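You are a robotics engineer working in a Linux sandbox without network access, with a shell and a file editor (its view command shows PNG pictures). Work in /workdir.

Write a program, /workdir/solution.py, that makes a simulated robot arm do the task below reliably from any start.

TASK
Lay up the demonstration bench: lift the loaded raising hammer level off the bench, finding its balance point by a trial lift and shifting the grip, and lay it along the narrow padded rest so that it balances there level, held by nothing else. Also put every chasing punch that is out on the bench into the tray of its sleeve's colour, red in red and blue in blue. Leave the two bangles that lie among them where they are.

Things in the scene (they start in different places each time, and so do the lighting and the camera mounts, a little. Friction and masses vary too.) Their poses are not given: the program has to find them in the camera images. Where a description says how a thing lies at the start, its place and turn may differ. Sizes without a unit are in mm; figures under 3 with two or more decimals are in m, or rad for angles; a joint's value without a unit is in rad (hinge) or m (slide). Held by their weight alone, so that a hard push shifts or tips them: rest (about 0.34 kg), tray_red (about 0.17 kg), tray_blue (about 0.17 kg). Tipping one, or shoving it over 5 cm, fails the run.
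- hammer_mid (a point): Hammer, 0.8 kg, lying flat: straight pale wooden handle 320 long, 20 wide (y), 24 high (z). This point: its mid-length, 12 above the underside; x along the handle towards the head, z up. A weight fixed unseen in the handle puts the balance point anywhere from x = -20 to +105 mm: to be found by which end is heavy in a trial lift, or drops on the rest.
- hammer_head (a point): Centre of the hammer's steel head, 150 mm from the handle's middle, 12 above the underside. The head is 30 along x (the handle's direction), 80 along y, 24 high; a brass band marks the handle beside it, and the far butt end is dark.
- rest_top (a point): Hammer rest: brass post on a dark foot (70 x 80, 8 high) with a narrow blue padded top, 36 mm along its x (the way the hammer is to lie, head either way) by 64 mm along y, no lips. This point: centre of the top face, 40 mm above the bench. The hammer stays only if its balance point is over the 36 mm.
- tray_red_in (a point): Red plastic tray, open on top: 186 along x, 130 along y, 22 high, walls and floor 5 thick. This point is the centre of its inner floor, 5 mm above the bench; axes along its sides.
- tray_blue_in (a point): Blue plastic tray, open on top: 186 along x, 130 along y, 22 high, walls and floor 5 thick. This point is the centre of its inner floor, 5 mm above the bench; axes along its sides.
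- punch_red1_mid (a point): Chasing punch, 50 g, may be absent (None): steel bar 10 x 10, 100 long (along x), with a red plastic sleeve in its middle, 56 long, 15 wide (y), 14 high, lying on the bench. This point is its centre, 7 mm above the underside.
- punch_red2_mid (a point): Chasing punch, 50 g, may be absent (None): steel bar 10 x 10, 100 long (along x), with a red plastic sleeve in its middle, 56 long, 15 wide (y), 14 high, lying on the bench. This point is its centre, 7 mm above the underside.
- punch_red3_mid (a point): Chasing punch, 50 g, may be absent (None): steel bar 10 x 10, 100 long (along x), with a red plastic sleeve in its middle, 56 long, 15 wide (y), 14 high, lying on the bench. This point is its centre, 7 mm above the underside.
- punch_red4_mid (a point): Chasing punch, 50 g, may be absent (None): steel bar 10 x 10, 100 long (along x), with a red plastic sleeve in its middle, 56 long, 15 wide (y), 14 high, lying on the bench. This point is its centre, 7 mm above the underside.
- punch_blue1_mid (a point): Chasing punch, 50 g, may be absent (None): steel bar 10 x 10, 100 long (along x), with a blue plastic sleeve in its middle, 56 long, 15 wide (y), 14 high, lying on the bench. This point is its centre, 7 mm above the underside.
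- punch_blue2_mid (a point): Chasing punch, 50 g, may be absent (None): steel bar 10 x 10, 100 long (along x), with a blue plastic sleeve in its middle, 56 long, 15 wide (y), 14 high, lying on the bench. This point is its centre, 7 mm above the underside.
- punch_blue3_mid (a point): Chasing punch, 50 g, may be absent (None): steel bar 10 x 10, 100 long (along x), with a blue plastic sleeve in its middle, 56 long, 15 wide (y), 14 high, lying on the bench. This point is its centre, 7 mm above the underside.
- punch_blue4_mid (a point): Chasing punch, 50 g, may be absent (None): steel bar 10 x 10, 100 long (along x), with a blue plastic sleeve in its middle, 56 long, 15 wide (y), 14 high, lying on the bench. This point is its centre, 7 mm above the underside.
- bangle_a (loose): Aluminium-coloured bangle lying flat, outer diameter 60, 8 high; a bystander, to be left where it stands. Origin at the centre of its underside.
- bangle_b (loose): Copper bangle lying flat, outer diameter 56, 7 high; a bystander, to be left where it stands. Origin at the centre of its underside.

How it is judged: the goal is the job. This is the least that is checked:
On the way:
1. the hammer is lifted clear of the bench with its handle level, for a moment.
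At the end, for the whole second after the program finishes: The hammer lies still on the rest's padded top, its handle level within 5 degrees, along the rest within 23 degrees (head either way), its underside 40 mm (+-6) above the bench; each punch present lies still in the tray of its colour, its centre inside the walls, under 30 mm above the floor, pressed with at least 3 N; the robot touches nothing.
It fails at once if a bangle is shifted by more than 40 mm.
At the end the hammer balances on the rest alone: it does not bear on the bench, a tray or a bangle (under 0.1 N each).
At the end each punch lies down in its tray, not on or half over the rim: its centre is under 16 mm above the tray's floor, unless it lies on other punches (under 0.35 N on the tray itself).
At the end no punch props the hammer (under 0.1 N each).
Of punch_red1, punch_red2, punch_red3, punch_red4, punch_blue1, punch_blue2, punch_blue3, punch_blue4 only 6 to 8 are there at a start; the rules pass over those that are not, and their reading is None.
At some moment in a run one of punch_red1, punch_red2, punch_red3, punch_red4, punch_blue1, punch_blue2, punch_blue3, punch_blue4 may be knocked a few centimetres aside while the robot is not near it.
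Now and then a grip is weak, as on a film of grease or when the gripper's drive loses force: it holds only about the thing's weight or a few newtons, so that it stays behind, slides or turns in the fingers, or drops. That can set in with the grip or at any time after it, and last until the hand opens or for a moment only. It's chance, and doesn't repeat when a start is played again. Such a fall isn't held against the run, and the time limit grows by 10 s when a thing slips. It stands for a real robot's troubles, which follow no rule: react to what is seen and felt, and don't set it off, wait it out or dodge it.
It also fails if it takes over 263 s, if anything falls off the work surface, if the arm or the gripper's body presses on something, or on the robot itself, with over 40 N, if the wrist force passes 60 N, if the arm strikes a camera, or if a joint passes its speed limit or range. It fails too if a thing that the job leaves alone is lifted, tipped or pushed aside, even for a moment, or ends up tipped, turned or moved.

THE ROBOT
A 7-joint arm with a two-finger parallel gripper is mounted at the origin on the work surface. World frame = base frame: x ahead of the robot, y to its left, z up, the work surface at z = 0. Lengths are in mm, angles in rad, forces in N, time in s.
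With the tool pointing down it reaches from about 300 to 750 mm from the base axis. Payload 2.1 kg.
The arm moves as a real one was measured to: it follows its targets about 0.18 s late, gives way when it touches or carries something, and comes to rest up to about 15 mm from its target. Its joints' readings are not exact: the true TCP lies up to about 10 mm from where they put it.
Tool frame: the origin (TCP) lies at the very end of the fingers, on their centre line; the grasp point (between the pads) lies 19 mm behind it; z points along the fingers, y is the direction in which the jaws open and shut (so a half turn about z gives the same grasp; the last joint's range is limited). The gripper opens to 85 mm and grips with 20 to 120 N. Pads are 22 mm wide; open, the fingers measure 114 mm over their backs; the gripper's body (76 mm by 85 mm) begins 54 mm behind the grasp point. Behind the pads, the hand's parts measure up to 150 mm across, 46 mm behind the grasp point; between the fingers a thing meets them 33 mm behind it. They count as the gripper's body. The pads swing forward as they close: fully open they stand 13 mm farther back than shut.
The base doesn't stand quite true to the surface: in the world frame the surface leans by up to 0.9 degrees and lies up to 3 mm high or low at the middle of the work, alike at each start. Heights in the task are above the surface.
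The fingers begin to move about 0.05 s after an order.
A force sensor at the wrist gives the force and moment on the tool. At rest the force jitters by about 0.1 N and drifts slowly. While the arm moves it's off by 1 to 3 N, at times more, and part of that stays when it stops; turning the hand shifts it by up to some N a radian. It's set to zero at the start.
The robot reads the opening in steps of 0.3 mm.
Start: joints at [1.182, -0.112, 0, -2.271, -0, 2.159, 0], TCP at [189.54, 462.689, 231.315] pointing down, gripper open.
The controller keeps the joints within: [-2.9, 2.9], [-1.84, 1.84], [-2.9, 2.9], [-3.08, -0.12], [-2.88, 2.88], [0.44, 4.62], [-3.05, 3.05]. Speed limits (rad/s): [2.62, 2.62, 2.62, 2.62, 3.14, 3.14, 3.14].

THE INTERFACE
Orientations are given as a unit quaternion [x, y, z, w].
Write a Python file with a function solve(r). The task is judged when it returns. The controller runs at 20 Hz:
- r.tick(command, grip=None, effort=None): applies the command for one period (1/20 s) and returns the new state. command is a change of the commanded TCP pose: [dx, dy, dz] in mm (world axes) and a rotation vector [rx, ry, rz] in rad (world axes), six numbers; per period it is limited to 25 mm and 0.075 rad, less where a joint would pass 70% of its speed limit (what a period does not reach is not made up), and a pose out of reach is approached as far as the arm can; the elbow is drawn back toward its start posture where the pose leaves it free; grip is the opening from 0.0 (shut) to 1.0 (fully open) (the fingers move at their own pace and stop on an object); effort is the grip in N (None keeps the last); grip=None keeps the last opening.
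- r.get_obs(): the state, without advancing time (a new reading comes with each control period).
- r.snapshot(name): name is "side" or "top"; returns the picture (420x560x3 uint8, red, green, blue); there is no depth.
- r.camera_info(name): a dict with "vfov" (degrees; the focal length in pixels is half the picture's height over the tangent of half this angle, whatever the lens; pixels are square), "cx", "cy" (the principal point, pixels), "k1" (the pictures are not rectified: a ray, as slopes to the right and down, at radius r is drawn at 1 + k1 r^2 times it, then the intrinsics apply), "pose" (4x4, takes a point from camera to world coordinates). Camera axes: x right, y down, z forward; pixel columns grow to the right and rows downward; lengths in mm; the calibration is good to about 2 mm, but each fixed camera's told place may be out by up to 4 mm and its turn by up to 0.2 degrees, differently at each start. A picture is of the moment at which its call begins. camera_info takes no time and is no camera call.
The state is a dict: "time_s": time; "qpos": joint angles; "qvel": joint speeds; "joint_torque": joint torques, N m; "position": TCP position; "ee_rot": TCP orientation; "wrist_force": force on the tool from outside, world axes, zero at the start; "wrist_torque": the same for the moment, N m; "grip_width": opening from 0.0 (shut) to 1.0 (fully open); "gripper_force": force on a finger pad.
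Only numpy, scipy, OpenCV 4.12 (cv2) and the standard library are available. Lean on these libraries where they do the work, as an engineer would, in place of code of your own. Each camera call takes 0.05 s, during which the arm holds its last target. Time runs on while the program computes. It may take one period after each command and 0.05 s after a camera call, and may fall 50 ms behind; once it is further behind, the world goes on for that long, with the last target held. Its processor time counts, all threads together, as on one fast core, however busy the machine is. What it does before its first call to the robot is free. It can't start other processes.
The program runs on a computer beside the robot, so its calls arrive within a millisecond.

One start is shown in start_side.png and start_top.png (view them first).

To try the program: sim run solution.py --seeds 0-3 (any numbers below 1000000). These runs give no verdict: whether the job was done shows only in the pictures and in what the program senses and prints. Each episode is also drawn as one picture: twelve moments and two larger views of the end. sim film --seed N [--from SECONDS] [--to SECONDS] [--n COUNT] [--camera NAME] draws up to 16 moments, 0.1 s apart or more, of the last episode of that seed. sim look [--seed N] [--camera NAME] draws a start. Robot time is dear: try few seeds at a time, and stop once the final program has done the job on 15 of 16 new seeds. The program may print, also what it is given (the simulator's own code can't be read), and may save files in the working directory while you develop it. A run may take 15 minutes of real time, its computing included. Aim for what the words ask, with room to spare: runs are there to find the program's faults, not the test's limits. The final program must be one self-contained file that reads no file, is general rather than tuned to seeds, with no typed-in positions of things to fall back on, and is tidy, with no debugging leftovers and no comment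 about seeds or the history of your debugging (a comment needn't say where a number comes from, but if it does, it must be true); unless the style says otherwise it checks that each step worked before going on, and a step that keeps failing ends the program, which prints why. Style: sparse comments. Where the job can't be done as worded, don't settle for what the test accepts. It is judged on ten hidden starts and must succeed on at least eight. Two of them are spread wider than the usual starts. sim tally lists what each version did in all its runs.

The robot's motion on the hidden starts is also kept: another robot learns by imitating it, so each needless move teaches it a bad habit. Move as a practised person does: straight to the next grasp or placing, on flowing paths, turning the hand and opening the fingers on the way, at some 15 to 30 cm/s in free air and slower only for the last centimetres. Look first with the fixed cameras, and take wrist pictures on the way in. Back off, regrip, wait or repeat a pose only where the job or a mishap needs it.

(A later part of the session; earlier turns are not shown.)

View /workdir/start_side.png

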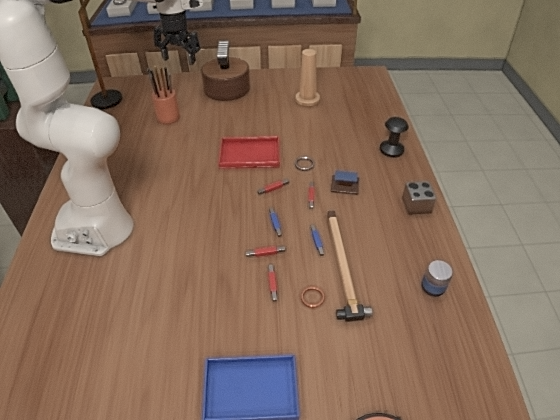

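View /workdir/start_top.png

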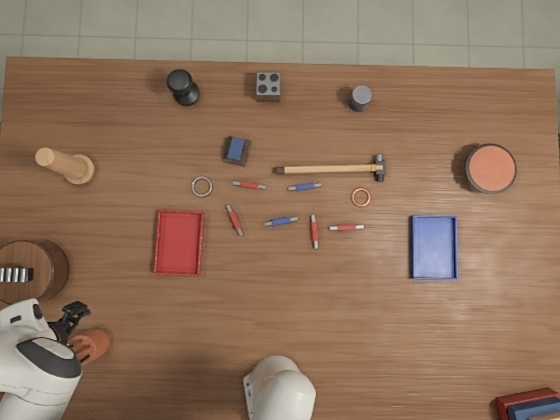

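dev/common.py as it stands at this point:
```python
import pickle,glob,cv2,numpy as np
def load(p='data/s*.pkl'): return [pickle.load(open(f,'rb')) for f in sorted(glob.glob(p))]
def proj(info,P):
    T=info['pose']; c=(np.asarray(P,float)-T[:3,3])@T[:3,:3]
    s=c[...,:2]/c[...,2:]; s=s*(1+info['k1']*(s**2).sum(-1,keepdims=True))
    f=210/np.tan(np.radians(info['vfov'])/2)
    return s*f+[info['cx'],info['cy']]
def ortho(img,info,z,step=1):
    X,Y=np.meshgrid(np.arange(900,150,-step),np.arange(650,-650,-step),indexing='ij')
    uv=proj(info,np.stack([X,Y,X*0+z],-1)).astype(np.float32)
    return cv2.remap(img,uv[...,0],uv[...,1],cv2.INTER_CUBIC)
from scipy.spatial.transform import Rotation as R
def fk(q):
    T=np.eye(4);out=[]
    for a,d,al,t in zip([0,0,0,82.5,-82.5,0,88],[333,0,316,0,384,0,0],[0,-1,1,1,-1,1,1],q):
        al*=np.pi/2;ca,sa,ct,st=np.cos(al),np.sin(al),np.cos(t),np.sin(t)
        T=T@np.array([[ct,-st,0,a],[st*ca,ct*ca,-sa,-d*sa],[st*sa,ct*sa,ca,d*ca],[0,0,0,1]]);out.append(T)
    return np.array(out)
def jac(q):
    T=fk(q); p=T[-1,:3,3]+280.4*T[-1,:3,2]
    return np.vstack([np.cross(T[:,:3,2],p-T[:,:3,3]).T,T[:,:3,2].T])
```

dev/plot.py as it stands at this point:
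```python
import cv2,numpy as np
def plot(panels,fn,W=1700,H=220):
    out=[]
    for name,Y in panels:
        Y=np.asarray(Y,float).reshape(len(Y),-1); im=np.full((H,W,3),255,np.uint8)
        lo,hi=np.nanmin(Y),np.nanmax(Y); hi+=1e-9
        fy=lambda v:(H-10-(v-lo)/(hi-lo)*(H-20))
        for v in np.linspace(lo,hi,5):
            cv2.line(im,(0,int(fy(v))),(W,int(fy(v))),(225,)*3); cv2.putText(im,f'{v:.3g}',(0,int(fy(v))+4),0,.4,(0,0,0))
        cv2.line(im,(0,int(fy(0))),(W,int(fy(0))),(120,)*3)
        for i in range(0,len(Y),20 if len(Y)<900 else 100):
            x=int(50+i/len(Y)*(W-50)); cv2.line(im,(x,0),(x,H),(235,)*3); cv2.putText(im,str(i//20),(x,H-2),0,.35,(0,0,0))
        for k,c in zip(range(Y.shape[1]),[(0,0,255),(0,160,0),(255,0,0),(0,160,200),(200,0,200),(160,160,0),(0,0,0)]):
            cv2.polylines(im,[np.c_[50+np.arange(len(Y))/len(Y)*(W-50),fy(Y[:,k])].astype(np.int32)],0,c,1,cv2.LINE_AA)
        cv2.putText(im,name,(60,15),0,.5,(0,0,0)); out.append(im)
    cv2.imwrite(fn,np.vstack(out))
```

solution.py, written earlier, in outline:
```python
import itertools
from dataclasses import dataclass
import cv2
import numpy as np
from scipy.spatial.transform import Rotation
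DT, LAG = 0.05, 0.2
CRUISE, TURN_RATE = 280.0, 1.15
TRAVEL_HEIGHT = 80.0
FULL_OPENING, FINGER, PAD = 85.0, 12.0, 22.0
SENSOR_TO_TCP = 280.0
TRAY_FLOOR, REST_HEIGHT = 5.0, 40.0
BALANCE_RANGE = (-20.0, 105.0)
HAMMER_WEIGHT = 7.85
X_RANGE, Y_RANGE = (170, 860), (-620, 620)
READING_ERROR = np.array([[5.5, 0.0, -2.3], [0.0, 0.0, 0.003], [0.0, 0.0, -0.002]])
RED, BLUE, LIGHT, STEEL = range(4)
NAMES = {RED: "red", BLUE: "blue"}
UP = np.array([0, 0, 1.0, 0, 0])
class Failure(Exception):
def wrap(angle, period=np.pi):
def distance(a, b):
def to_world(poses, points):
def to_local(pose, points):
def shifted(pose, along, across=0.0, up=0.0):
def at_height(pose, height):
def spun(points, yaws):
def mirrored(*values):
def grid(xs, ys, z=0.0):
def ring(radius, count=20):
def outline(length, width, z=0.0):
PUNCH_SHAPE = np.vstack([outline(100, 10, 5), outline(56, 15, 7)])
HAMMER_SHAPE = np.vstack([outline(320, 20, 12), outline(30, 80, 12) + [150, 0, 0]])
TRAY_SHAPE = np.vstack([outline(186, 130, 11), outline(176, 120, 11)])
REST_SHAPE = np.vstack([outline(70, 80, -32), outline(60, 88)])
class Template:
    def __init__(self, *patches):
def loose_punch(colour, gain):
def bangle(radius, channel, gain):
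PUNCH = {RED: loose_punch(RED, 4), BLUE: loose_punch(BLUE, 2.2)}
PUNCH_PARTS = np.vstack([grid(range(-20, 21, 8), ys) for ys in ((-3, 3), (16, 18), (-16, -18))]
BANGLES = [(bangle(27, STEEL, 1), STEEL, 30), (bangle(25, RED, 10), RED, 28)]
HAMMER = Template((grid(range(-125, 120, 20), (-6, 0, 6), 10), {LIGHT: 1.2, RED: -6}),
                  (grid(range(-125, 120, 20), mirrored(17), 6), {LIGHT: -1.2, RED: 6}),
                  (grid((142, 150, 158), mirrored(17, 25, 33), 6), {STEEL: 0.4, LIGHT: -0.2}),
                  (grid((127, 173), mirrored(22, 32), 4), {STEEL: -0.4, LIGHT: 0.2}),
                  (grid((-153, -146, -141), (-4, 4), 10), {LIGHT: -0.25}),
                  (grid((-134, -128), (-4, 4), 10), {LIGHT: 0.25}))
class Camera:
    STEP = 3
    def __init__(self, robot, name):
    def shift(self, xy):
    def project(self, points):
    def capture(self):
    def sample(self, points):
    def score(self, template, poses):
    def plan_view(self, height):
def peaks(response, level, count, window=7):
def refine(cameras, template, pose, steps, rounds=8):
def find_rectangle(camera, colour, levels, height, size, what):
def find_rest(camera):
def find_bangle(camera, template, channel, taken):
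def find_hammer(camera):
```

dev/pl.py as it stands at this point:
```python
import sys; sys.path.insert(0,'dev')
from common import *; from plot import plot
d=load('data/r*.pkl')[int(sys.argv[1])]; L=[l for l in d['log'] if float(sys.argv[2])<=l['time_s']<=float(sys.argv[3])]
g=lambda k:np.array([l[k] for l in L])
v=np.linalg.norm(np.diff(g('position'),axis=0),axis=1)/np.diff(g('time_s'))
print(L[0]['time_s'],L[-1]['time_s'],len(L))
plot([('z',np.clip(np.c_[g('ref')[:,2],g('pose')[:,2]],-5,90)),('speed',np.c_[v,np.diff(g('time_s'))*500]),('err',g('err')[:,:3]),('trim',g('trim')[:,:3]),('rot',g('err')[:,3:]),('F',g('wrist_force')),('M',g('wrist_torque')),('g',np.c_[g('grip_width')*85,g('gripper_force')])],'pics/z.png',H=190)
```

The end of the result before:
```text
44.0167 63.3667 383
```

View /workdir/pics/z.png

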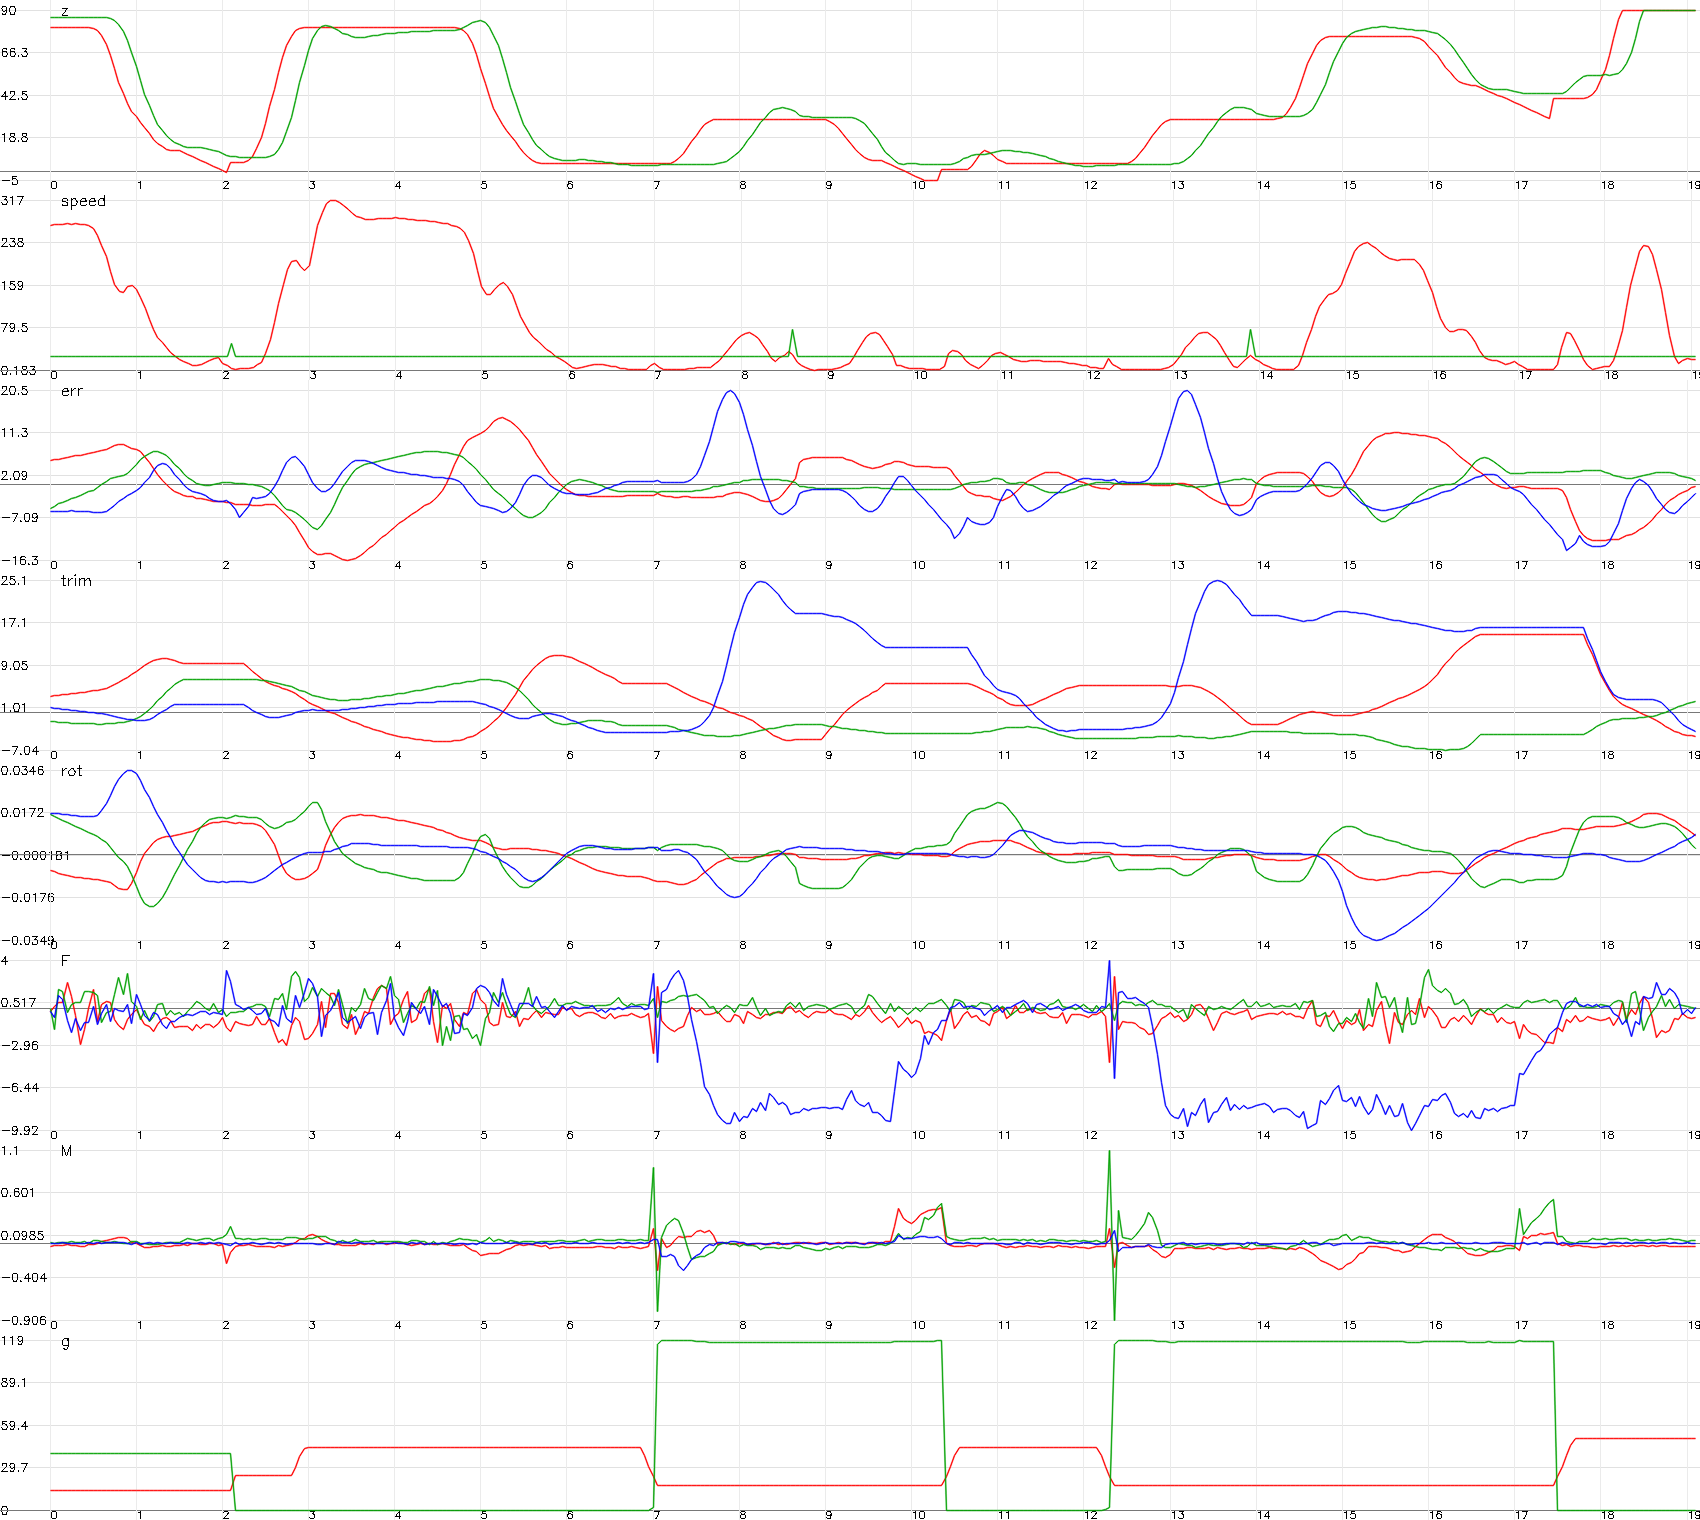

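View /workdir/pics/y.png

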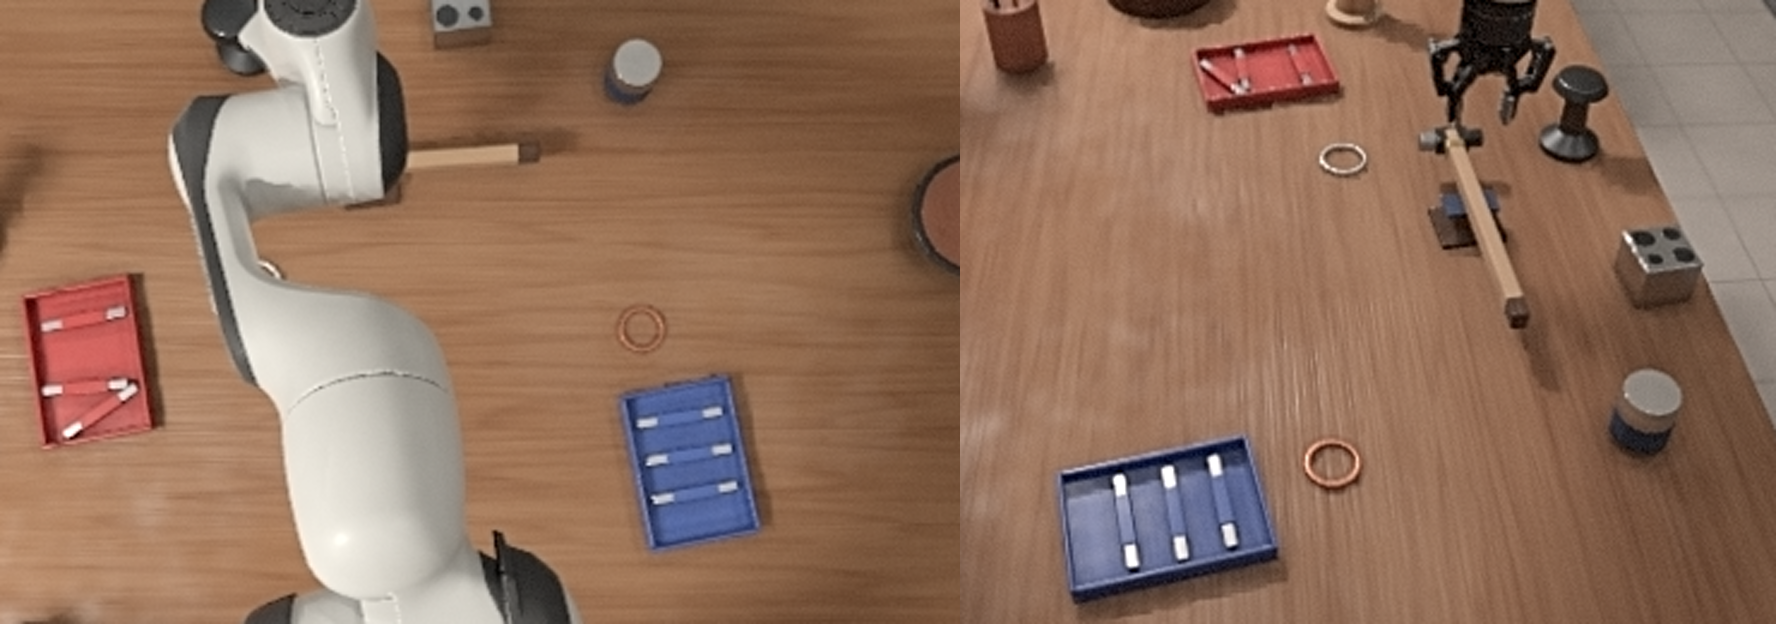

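```bash
cd /workdir; cat > dev/ident.py <<'E'
import sys; sys.path.insert(0,'dev')
from common import *; from plot import plot
from scipy.optimize import least_squares
np.set_printoptions(precision=3,suppress=True,linewidth=200)
rows=[]
for d in load('data/r*.pkl')[:int(sys.argv[1])]:
    L=d['log']; g=lambda k:np.array([l[k] for l in L]); t=g('time_s')
    o=d['shots'][0]['obs']; p=np.array([189.54,462.689,231.315]); Rr=R.from_euler('ZYX',[1.182,0,np.pi]); cp=[];cr=[]
    for c in g('c'): p=p+c[:3]; Rr=R.from_rotvec(c[3:])*Rr; cp.append(p); cr.append(Rr.as_quat())
    cp=np.array(cp); cr=R.from_quat(cr); cv=np.c_[cp/1000,(cr*R.from_euler('x',np.pi)).as_euler('XYZ')]; cv[:,5]=np.unwrap(cv[:,5])
    m=np.c_[g('position')/1000,(R.from_quat(g('ee_rot'))*R.from_euler('x',np.pi)).as_euler('XYZ')]; m[:,5]=np.unwrap(m[:,5])
    e=np.c_[cp/1000-g('position')/1000,(cr*R.from_quat(g('ee_rot')).inv()).as_rotvec()]
    J=np.array([jac(q) for q in g('qpos')]); J[:,:3]/=1000
    qd=g('qvel'); qdd=np.gradient(qd,t,axis=0); F=g('wrist_force'); ham=g('gripper_force')>80
    ok=(np.abs(F[:,2]+8*ham)<3)&~(ham&(g('pose')[:,2]<20))
    rows.append((e,J,qd,qdd,ok,ham,g('qpos'),g('ref'),t))
e,J,qd,qdd,ok,ham,q,ref,t=[np.concatenate(x) for x in zip(*rows)]
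JT=J.transpose(0,2,1)
def model(x,qd=qd,qdd=qdd):
    Kq=np.array([40,30,50,25,35,25,10])*np.exp(x[:7]); Kx=np.repeat([400*np.exp(x[7]),15*np.exp(x[8])],3)
    Dq=x[9:16]; Dx=np.repeat(x[16:18],3); f=x[18:25]; M=x[25:32]; 
    K=np.diag(Kq)+JT@(Kx[:,None]*J)
    v=(J@qd[...,None])[...,0]; a=(J@qdd[...,None])[...,0]
    w=Dx*v+np.repeat([x[32],0],3)*a; w[:,2]+=8*ham
    tau=Dq*qd+f*np.tanh(qd/np.exp(x[33]))+M*qdd+(JT@w[...,None])[...,0]+x[36:43]
    return (J@np.linalg.solve(K,tau[...,None]))[...,0]+x[34]*v+x[35]*a
x0=np.r_[np.zeros(9),4,6,5,5,3,2,1,37,2,np.ones(7)*.5,np.ones(7)*.2,3,-4,.05,0,np.zeros(7)]
W=ok[:,None]*np.array([1000,1000,1000,300,300,300])
s=least_squares(lambda x:np.r_[((e-model(x))*W).ravel(),(x-x0)*np.r_[np.ones(9)*10,np.ones(34)*1]],x0,loss='soft_l1',f_scale=2,max_nfev=40)
x=s.x; print('Kq',np.array([40,30,50,25,35,25,10])*np.exp(x[:7]),400*np.exp(x[7]),15*np.exp(x[8])); print('D',x[9:18]); print('f',x[18:25]); print('M',x[25:33],np.exp(x[33]),x[34:36],x[36:])
res=(e-model(x))*W; print(res.std(0)); np.save('dev/x.npy',x)
plot([('res',res[:500,:3]),('r',res[:500,3:]),('z',ref[:500,2]),('qd',np.clip(qd[:500],-.2,.2)),('q',q[:500,[2,4]])],'pics/z.png')
E
python3 dev/ident.py 1
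```

View /workdir/pics/z.png

```text
Kq [43.6   50.836 96.677 11.27  54.967 75.593  5.646] 310.676144384775 12.674414063180057
D [ 9.918  9.823 14.161  4.974  7.771 10.376  1.128 26.082  2.05 ]
f [0.762 1.475 1.752 1.297 1.489 1.287 0.351]
M [ 0.885  1.171 -0.784  0.064 -0.203  0.637  0.051  3.088] 0.004697372734660414 [0.021 0.007] [-0.074 -0.212 -0.355 -0.25  -0.227  0.021 -0.064]
[2.836 2.554 2.611 1.763 1.422 2.347]
```

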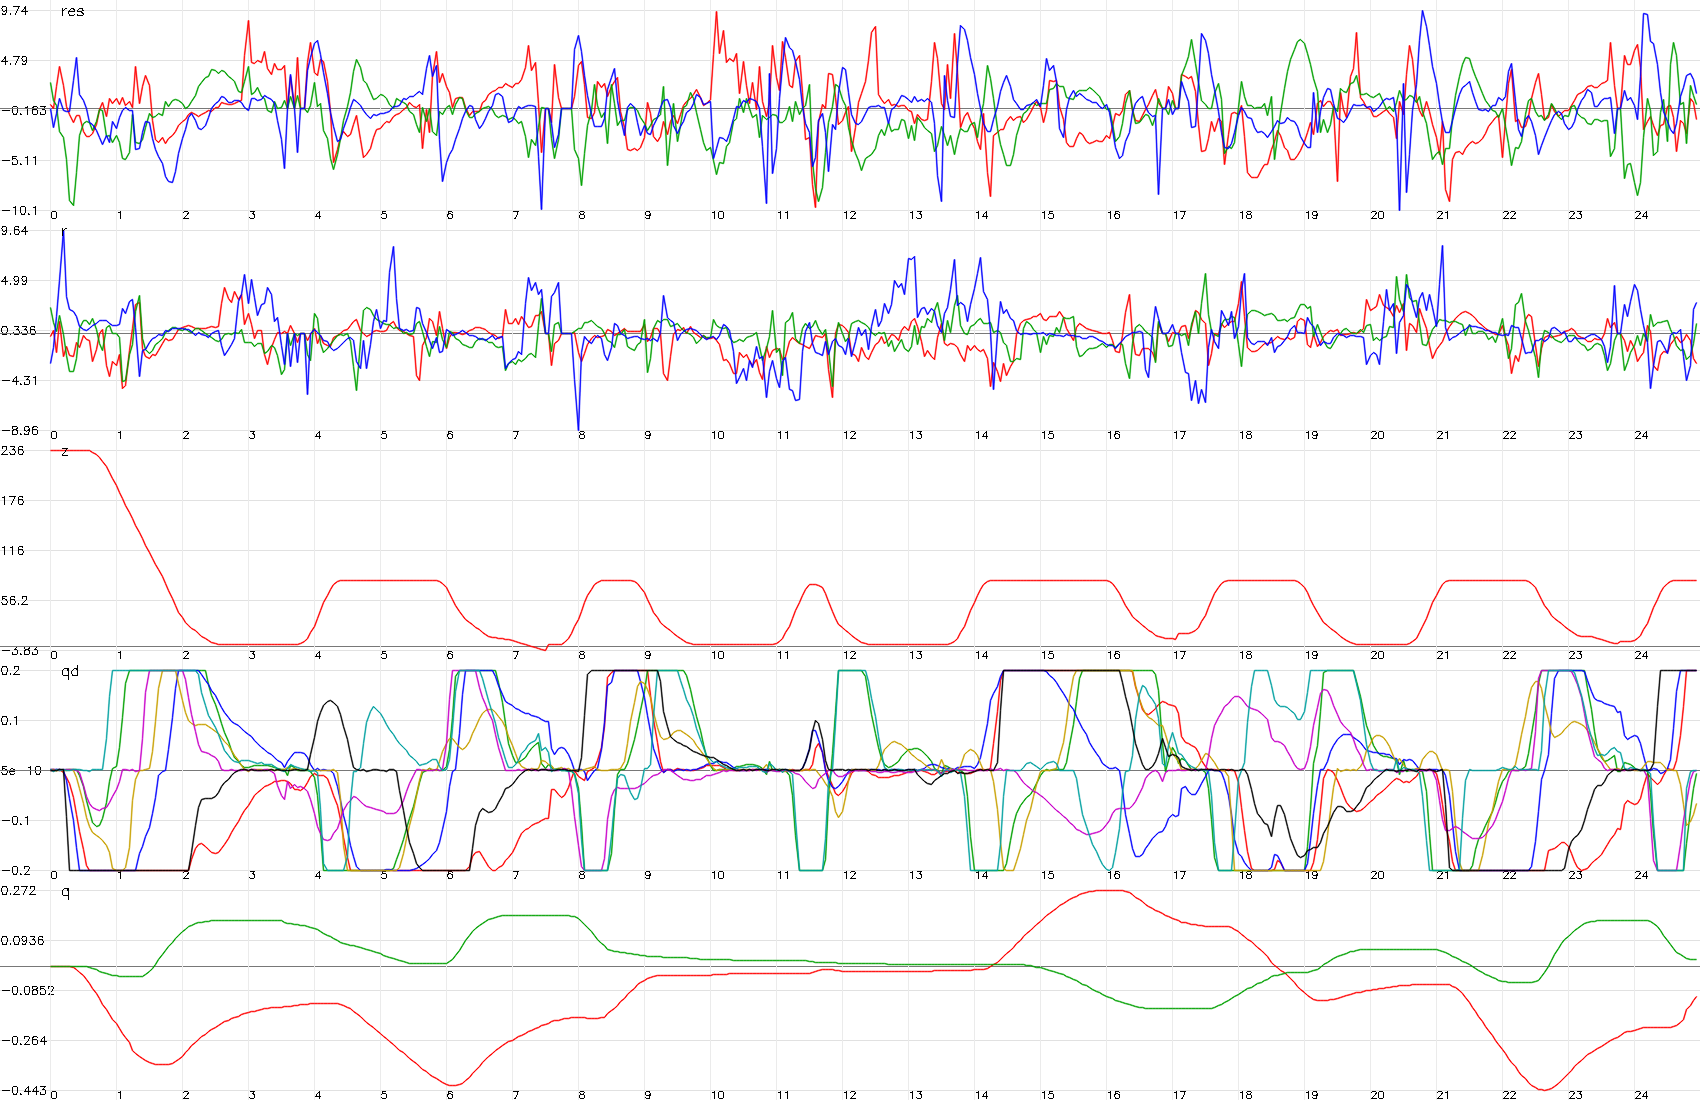

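```bash
cd /workdir; cat > dev/plant.py <<'E'
import sys; sys.path.insert(0,'dev')
from common import *
MS=[4.97,.647,3.229,3.588,1.226,1.667,.736,1.1]
CM=np.array([[.004,.002,-.048],[-.003,-.029,.003],[.0275,.039,-.0665],[-.053,.104,.027],[-.012,.041,-.038],[.06,-.014,-.01],[.01,-.004,.062],[0,0,.16]])
IN=[.01,.015,.028,.025,.025,.005,.006,.002]
def kin(q):
    T=fk(q); Z=T[:,:3,2]; O=T[:,:3,3]/1000; p=O[-1]+.2804*Z[-1]
    return T,Z,O,p,np.vstack([np.cross(Z,p-O).T,Z.T])
def mass(q):
    T,Z,O,p,J=kin(q); M=np.eye(7)*.1
    for i in range(8):
        k=min(i,6); c=O[k]+T[k,:3,:3]@CM[i]; Jv=np.cross(Z,c-O).T.copy(); Jw=Z.T.copy(); Jv[:,k+1:]=0; Jw[:,k+1:]=0
        M+=MS[i]*Jv.T@Jv+IN[i]*Jw.T@Jw
    return M
Q0=np.array([1.182,-.112,0,-2.271,0,2.159,0])
def ik_step(qc,p,Rr,k):
    T,Z,O,pp,J=kin(qc); N=np.eye(7)-np.linalg.pinv(J)@J
    qc=qc+k*N@(np.eye(7)[2]*(Q0-qc))
    for _ in range(3):
        T,Z,O,pp,J=kin(qc); qc=qc+np.linalg.pinv(J)@np.r_[p/1000-pp,(Rr*R.from_matrix(T[-1,:3,:3]).inv()).as_rotvec()]
    return qc
E
cat > dev/id2.py <<'E'
import sys; sys.path.insert(0,'dev')
from plant import *; from plot import plot
np.set_printoptions(precision=3,suppress=True,linewidth=200)
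d=load('data/r*.pkl')[0]; L=d['log'][:1000]; g=lambda k:np.array([l[k] for l in L]); t=g('time_s'); q=g('qpos')
for k in (.03,.05,.08,.1,.12,.15):
    qc=Q0.copy(); T,Z,O,p,J=kin(qc); p=p*1000; Rr=R.from_matrix(T[-1,:3,:3]); Q=[]
    for c in g('c'): p=p+c[:3]; Rr=R.from_rotvec(c[3:])*Rr; qc=ik_step(qc,p,Rr,k); Q.append(qc)
    Q=np.array(Q); print(k,(Q[:-3]-q[3:]).std(0)); np.save(f'dev/Q{k}.npy',Q)
    if k==.1: plot([('q3',np.c_[Q[:,2],q[:,2]])],'pics/z.png',H=500)
E
python3 dev/id2.py
```

```text
0.03 [0.061 0.036 0.059 0.036 0.037 0.021 0.041]
0.05 [0.025 0.035 0.021 0.036 0.023 0.021 0.04 ]
0.08 [0.071 0.034 0.066 0.036 0.042 0.021 0.047]
0.1 [0.093 0.034 0.088 0.036 0.052 0.021 0.052]
0.12 [0.109 0.033 0.103 0.036 0.06  0.021 0.055]
0.15 [0.126 0.033 0.119 0.035 0.068 0.021 0.058]
```

```bash
cd /workdir; cat > dev/id3.py <<'E'
import sys; sys.path.insert(0,'dev')
from plant import *; from plot import plot
from scipy.optimize import least_squares
np.set_printoptions(precision=3,suppress=True,linewidth=200)
d=load('data/r*.pkl')[0]; L=d['log'][:950]; g=lambda k:np.array([l[k] for l in L]); t=g('time_s'); q=g('qpos'); qd=g('qvel'); Q=np.load('dev/Q0.05.npy')[:950]
qdd=np.gradient(qd,t,axis=0); Ma=np.array([mass(a)@b for a,b in zip(q,qdd)]); J=np.array([kin(a)[-1] for a in q])
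A1=J[:,:3].transpose(0,2,1)@J[:,:3]; A2=J[:,3:].transpose(0,2,1)@J[:,3:]; mv=lambda A,v:(A@v[...,None])[...,0]
W=(np.abs(qd)>.015)*(np.abs(g('wrist_force')[:,2:])<3)
Kq0=np.array([40,30,50,25,35,25,10.])
def res(x):
    dq=np.array([np.interp(t-x[0],t,Q[:,i]) for i in range(7)]).T-q
    return W*(Kq0*x[1:8]*dq+mv(x[8]*400*A1+x[9]*15*A2,dq)-x[10:17]*qd-mv(x[17]*A1+x[18]*A2,qd)-x[19:26]*np.sign(qd)-x[26]*Ma)
x0=np.r_[.02,np.ones(9),4,6,5,5,3,2,1,37,2,np.ones(7),1]
s=least_squares(lambda x:np.r_[res(x).ravel(),(x[1:8].mean()-1)*1000,(x[1:8]-1)*20],x0,loss='linear'); x=s.x
print(x[0],x[1:8]*Kq0,x[8]*400,x[9]*15,'\n',x[10:19],'\n',x[19:]); r=res(x); print(np.sqrt((r**2).sum(0)/W.sum(0)))
plot([(str(i),np.c_[r[:500,i],np.clip(qd[:500,i],-1,1)]) for i in range(7)],'pics/z.png',H=150)
E
python3 dev/id3.py
```

```text
0.11915745964976186 [25.226 34.507 31.106 29.375 37.01  28.833 12.07 ] 27.212409884182943 -2.8686988026660747 
 [ 4.671  4.672  4.851  5.224  2.409  2.452  0.847 -6.986 -0.213] 
 [0.345 0.57  0.276 0.613 0.658 0.18  0.292 0.077]
[0.462 0.298 0.392 0.257 0.386 0.199 0.11 ]
```

```bash
cd /workdir; cat > dev/id4.py <<'E'
import sys; sys.path.insert(0,'dev')
from plant import *; from plot import plot
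from scipy.optimize import least_squares
np.set_printoptions(precision=3,suppress=True,linewidth=200)
d=load('data/r*.pkl')[0]; L=d['log'][:950]; g=lambda k:np.array([l[k] for l in L]); t=g('time_s'); q=g('qpos'); qd=g('qvel'); Q=np.load('dev/Q0.05.npy')[:950]
h=.01; tt=np.arange(t[0],t[-1],h); I=lambda A,x:np.stack([np.interp(x,t,A[:,i]) for i in range(A.shape[1])],-1)
n=200; S=len(tt)//n; tt=tt[:S*n].reshape(S,n).T
qq=I(q,tt); vv=I(qd,tt); M=I(np.array([mass(a).ravel() for a in q]),tt).reshape(n,S,7,7); J=I(np.array([kin(a)[-1].ravel() for a in q]),tt).reshape(n,S,6,7)
JT=J.swapaxes(-1,-2); A1=JT[...,:3]@J[...,:3,:]; A2=JT[...,3:]@J[...,3:,:]; mv=lambda A,v:(A@v[...,None])[...,0]
idx=np.searchsorted(t,tt+1e-6)
def sim(x):
    p=np.exp(x); K=np.diag(p[:7])+p[7]*A1+p[8]*A2; D=np.diag(p[9:16])+p[16]*A1+p[17]*A2; f=p[18:25]
    qc=I(Q,tt-x[25]*.1); H=M+np.eye(7)*p[26]+h*D; Hi=np.linalg.inv(H); Mm=H-h*D; dg=np.einsum('...ii->...i',Hi)
    a=qq[0].copy(); v=vv[0].copy(); lam=np.zeros((S,7)); out=[]
    for k in range(n):
        out.append(a); v=mv(Hi[k],mv(Mm[k],v)+h*mv(K[k],qc[k]-a)+lam)
        for it in range(2):
          for i in range(7):
            new=np.clip(lam[:,i]-v[:,i]/dg[k,:,i],-h*f[i],h*f[i]); v=v+Hi[k,:,:,i]*(new-lam[:,i])[:,None]; lam[:,i]=new
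        a=a+h*v
    dq=np.array(out)-qq
    return np.concatenate([mv(J,dq)*[1000,1000,1000,200,200,200],dq*60],-1)
x0=np.r_[np.log([40,30,50,25,35,25,10,400,15,4,6,5,5,3,2,1,37,2,1,1.3,1,1.3,1,1,.4]),.3,-3]
s=least_squares(lambda x:np.r_[sim(x)[::5].ravel(),(x-x0)*3],x0,loss='soft_l1',diff_step=3e-3,max_nfev=25); x=s.x
print(np.exp(x),x[25]*.1); r=sim(x); print(r.std((0,1))); np.save('dev/x4.npy',x)
plot([('r',r.swapaxes(0,1).reshape(-1,13)[::5,:3])],'pics/z.png',H=400)
E
time OMP_NUM_THREADS=1 python3 dev/id4.py
```

```text
[ 84.735  56.415  77.977  25.379  86.622  55.69   35.132 246.03   15.108  18.311  12.322  12.908   8.497  10.646   8.78    5.933  18.755   2.722   1.004   1.27    0.843   1.215   2.247   0.841
   1.339   1.215   0.292] 0.01944391807347798
[1.006 1.338 1.429 0.492 0.545 0.746 0.752 0.277 0.687 0.195 0.447 0.241 0.293]

real	0m41.752s
user	0m38.370s
sys	0m3.335s
```

```bash
cd /workdir; cat > dev/fake.py <<'E'
import sys; sys.path.insert(0,'dev'); sys.path.insert(0,'.')
from plant import *
X=np.load('dev/x4.npy'); P=np.exp(X)
class FakeArm:
    def __init__(s,fs=1):
        s.q=Q0.copy(); s.v=np.zeros(7); s.qc=Q0.copy(); T,Z,O,p,J=kin(s.q); s.p=p*1000; s.R=R.from_matrix(T[-1,:3,:3]); s.t=0; s.lam=np.zeros(7); s.load=0; s.fs=fs; s.old=s.qc; s.log=[]
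    def get_obs(s):
        T,Z,O,p,J=kin(s.q)
        return dict(time_s=s.t,qpos=s.q.copy(),qvel=s.v+np.random.randn(7)*.0015,position=p*1000,ee_rot=R.from_matrix(T[-1,:3,:3]).as_quat(),wrist_force=np.zeros(3),wrist_torque=np.zeros(3),grip_width=.2,gripper_force=0)
    def tick(s,c,grip=None,effort=None):
        s.p=s.p+c[:3]; s.R=R.from_rotvec(c[3:])*s.R; a,b=s.old,s.qc; s.qc=ik_step(s.qc,s.p,s.R,.05); s.old=b
        J=kin(s.q)[-1]; A1=J[:3].T@J[:3]; A2=J[3:].T@J[3:]; K=np.diag(P[:7])+P[7]*A1+P[8]*A2; D=np.diag(P[9:16])+P[16]*A1+P[17]*A2; f=P[18:25]*s.fs
        h=.01; M=mass(s.q)+np.eye(7)*P[26]; Hi=np.linalg.inv(M+h*D)
        for k in range(5):
            u=k/5-X[25]*2; qc=b+u*(s.qc-b) if u>0 else b+u*(b-a)
            v=Hi@(M@s.v+h*(K@(qc-s.q)-J[2]*s.load)+s.lam)
            for it in range(3):
              for i in range(7):
                new=min(max(s.lam[i]-v[i]/Hi[i,i],-h*f[i]),h*f[i]); v=v+Hi[:,i]*(new-s.lam[i]); s.lam[i]=new
            s.v=v; s.q=s.q+h*v
        s.t+=.05; o=s.get_obs(); s.log.append(np.r_[o['position'],c]); return o
E
cat > dev/tune.py <<'E'
from fake import *; from plot import plot
import solution as S
np.set_printoptions(precision=2,suppress=True,linewidth=200)
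class A2(S.Arm):
    g=dict(dob=.3,ff=0,eps=.05,ke=0,lag=(.0,.1,.25,.3,.2,.1,.05),dm=0,kp=0)
    def __init__(s,r):
        super().__init__(r); s.extra=[np.zeros(6)]*8; s.history=[s.reference]*8; s.ffw=np.zeros(6); s.rec=[]
    def tick(s,trimming=True):
        G=s.g; s.clock+=.05; prev=s.reference
        s.reference=s.goal-sum(c*(1-S.eased(s.clock-t,d)) for c,t,d in s.strokes); s.strokes=[k for k in s.strokes if k[1]+k[2]>s.clock]
        J=kin(s.obs['qpos'])[-1]; h=s.history[-1]-s.history[-2] if G.get('old') else s.reference-prev
        v=np.r_[h[:3]/1000,0,0,h[3]]/.05; Jp=np.linalg.pinv(J); sc=np.array([1000,1000,1000,1,1,1.])
        qd=Jp@v+(np.eye(7)-Jp@J)@s.obs['qvel']
        K=np.diag(P[:7])+J.T@np.diag([P[7]]*3+[P[8]]*3)@J; D=np.diag(P[9:16])+J.T@np.diag([P[16]]*3+[P[17]]*3)@J
        qe=qd+G['ke']*Jp@(s.error/sc)
        ff=sc*(J@np.linalg.solve(K,G['ff']*P[18:25]*np.tanh(qe/G['eps'])+G['dm']*(D-.16*K)@qd))
        s.ffw+=G.get('fs',.6)*(ff-s.ffw)
        tr=s.trim+s.ffw+G['kp']*s.error
        position=s.reference[:3]+S.reading_error(s.reference)+tr[:3]; rot=R.from_rotvec(tr[3:])*S.hand_rotation(s.reference)
        move,turn=position-s.sent[0],(rot*s.sent[1].inv()).as_rotvec(); move,turn=move*24/max(np.linalg.norm(move),24),turn*.072/max(np.linalg.norm(turn),.072)
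        s.sent=s.sent[0]+move,R.from_rotvec(turn)*s.sent[1]; s.obs=s.robot.tick(np.r_[move,turn])
        s.history=s.history[1:]+[s.reference]; s.extra=s.extra[1:]+[s.trim.copy()]
        w=np.array(G['lag']+(0,))[::-1]; ex=w@np.array(s.history)
        s.error=np.r_[ex[:3]-s.pose[:3],(S.hand_rotation(ex)*R.from_quat(s.obs['ee_rot']).inv()).as_rotvec()]
        s.trim=s.trim+G['dob']*(s.error+G.get('sm',1)*(w@np.array(s.extra)-s.trim))
        s.rec.append(np.r_[s.pose,s.error,tr])
def trial(cls=A2,pl=False,fs=1,**g):
    rng=np.random.default_rng(0); r=FakeArm(fs); a=cls(r); a.g=dict(A2.g,**g); E=[];T=[];E2=[];Z=[]
    for k in range(16):
        tg=np.r_[rng.uniform(410,660),rng.uniform(-280,280),3,rng.uniform(-1.5,1.5),0] if k%2==0 else np.r_[rng.uniform(300,560),rng.choice([-1,1])*rng.uniform(280,460),8,1.5,0]
        tg=S.Job.nearest_turn(type('o',(),{'arm':a}),tg); n=len(r.log)
        a.set_off(tg); a.run(leave=g.get('leave',.45)); m=len(r.log); a.descend(tg); t0=r.t; a.settle(); T.append(r.t-t0)
        for _ in range(5): a.tick()
        p=np.array(r.log[m:])[:,:3]; p=p-[S.reading_error(x) for x in p]; e=np.linalg.norm(p[:,:2]-tg[:2],axis=1); E.append(e[p[:,2]<26].max()); E2.append(e[-5:].max()); Z.append(p[:,2].min()-tg[2])
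    c=np.array(r.log)[:,3:6]; print(g,'low',np.mean(E).round(1),np.max(E).round(1),'end',np.mean(E2).round(1),np.max(E2).round(1),'zmin',np.min(Z).round(1),'settle',np.mean(T).round(2),'rough',np.diff(c,2,axis=0).std().round(2),flush=True)
    if pl: x=np.array(a.rec)[:400]; plot([('z',np.clip(x[:,2],0,90)),('e',x[:,5:8]),('tr',x[:,11:14]),('c',c[:400])],'pics/z.png')
def f(g): trial(**g)
if __name__=='__main__':
    from multiprocessing import Pool
    Pool(4).map(f,eval(sys.argv[1]),1)
E
OMP_NUM_THREADS=1 python3 dev/tune.py "[dict(cls=S.Arm),dict(dob=.3),dict(dob=.6),dict(dob=.2,sm=0),dict(dob=.2,sm=0,kp=.6),dict(dob=.3,kp=.5),dict(dob=.3,ff=1),dict(dob=.3,ff=1,dm=1),dict(dob=.3,ff=.8,dm=1,ke=4),dict(dob=.15,ff=1,dm=1,ke=4,eps=.03),dict(dob=.15,ff=1,dm=1,ke=4,eps=.03,old=1),dict(dob=.1,ff=.8,dm=1,ke=4,eps=.03,kp=.5,sm=0)]"
```

```text
{'dob': 0.6} low 8.3 15.3 end 1.8 3.1 zmin -4.0 settle 0.77 rough 0.26
{} low 10.2 13.1 end 3.1 3.8 zmin -3.5 settle 0.74 rough 0.22
{'dob': 0.3} low 9.3 17.6 end 2.0 6.0 zmin -5.4 settle 0.78 rough 0.23
{'dob': 0.2, 'sm': 0} low 10.8 16.2 end 2.9 5.1 zmin -8.4 settle 0.75 rough 0.23
{'dob': 0.3, 'ff': 1, 'dm': 1} low 4.4 7.8 end 1.2 2.3 zmin -3.5 settle 0.37 rough 0.47
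{'dob': 0.2, 'sm': 0, 'kp': 0.6} low 7.2 13.6 end 1.6 2.8 zmin -3.6 settle 0.76 rough 0.3
{'dob': 0.3, 'kp': 0.5} low 6.5 13.9 end 1.9 3.0 zmin -3.2 settle 0.66 rough 0.31
{'dob': 0.3, 'ff': 1} low 6.3 14.5 end 2.3 3.6 zmin -2.4 settle 0.77 rough 0.44
{'dob': 0.15, 'ff': 1, 'dm': 1, 'ke': 4, 'eps': 0.03, 'old': 1} low 4.3 6.1 end 0.6 1.2 zmin -3.0 settle 0.34 rough 0.7
{'dob': 0.3, 'ff': 0.8, 'dm': 1, 'ke': 4} low 4.7 7.0 end 1.2 2.4 zmin -3.1 settle 0.28 rough 0.45
{'dob': 0.1, 'ff': 0.8, 'dm': 1, 'ke': 4, 'eps': 0.03, 'kp': 0.5, 'sm': 0} low 3.6 6.0 end 1.0 1.4 zmin -0.3 settle 0.28 rough 0.61
{'dob': 0.15, 'ff': 1, 'dm': 1, 'ke': 4, 'eps': 0.03} low 4.3 6.6 end 0.8 1.2 zmin -2.4 settle 0.4 rough 0.7
```

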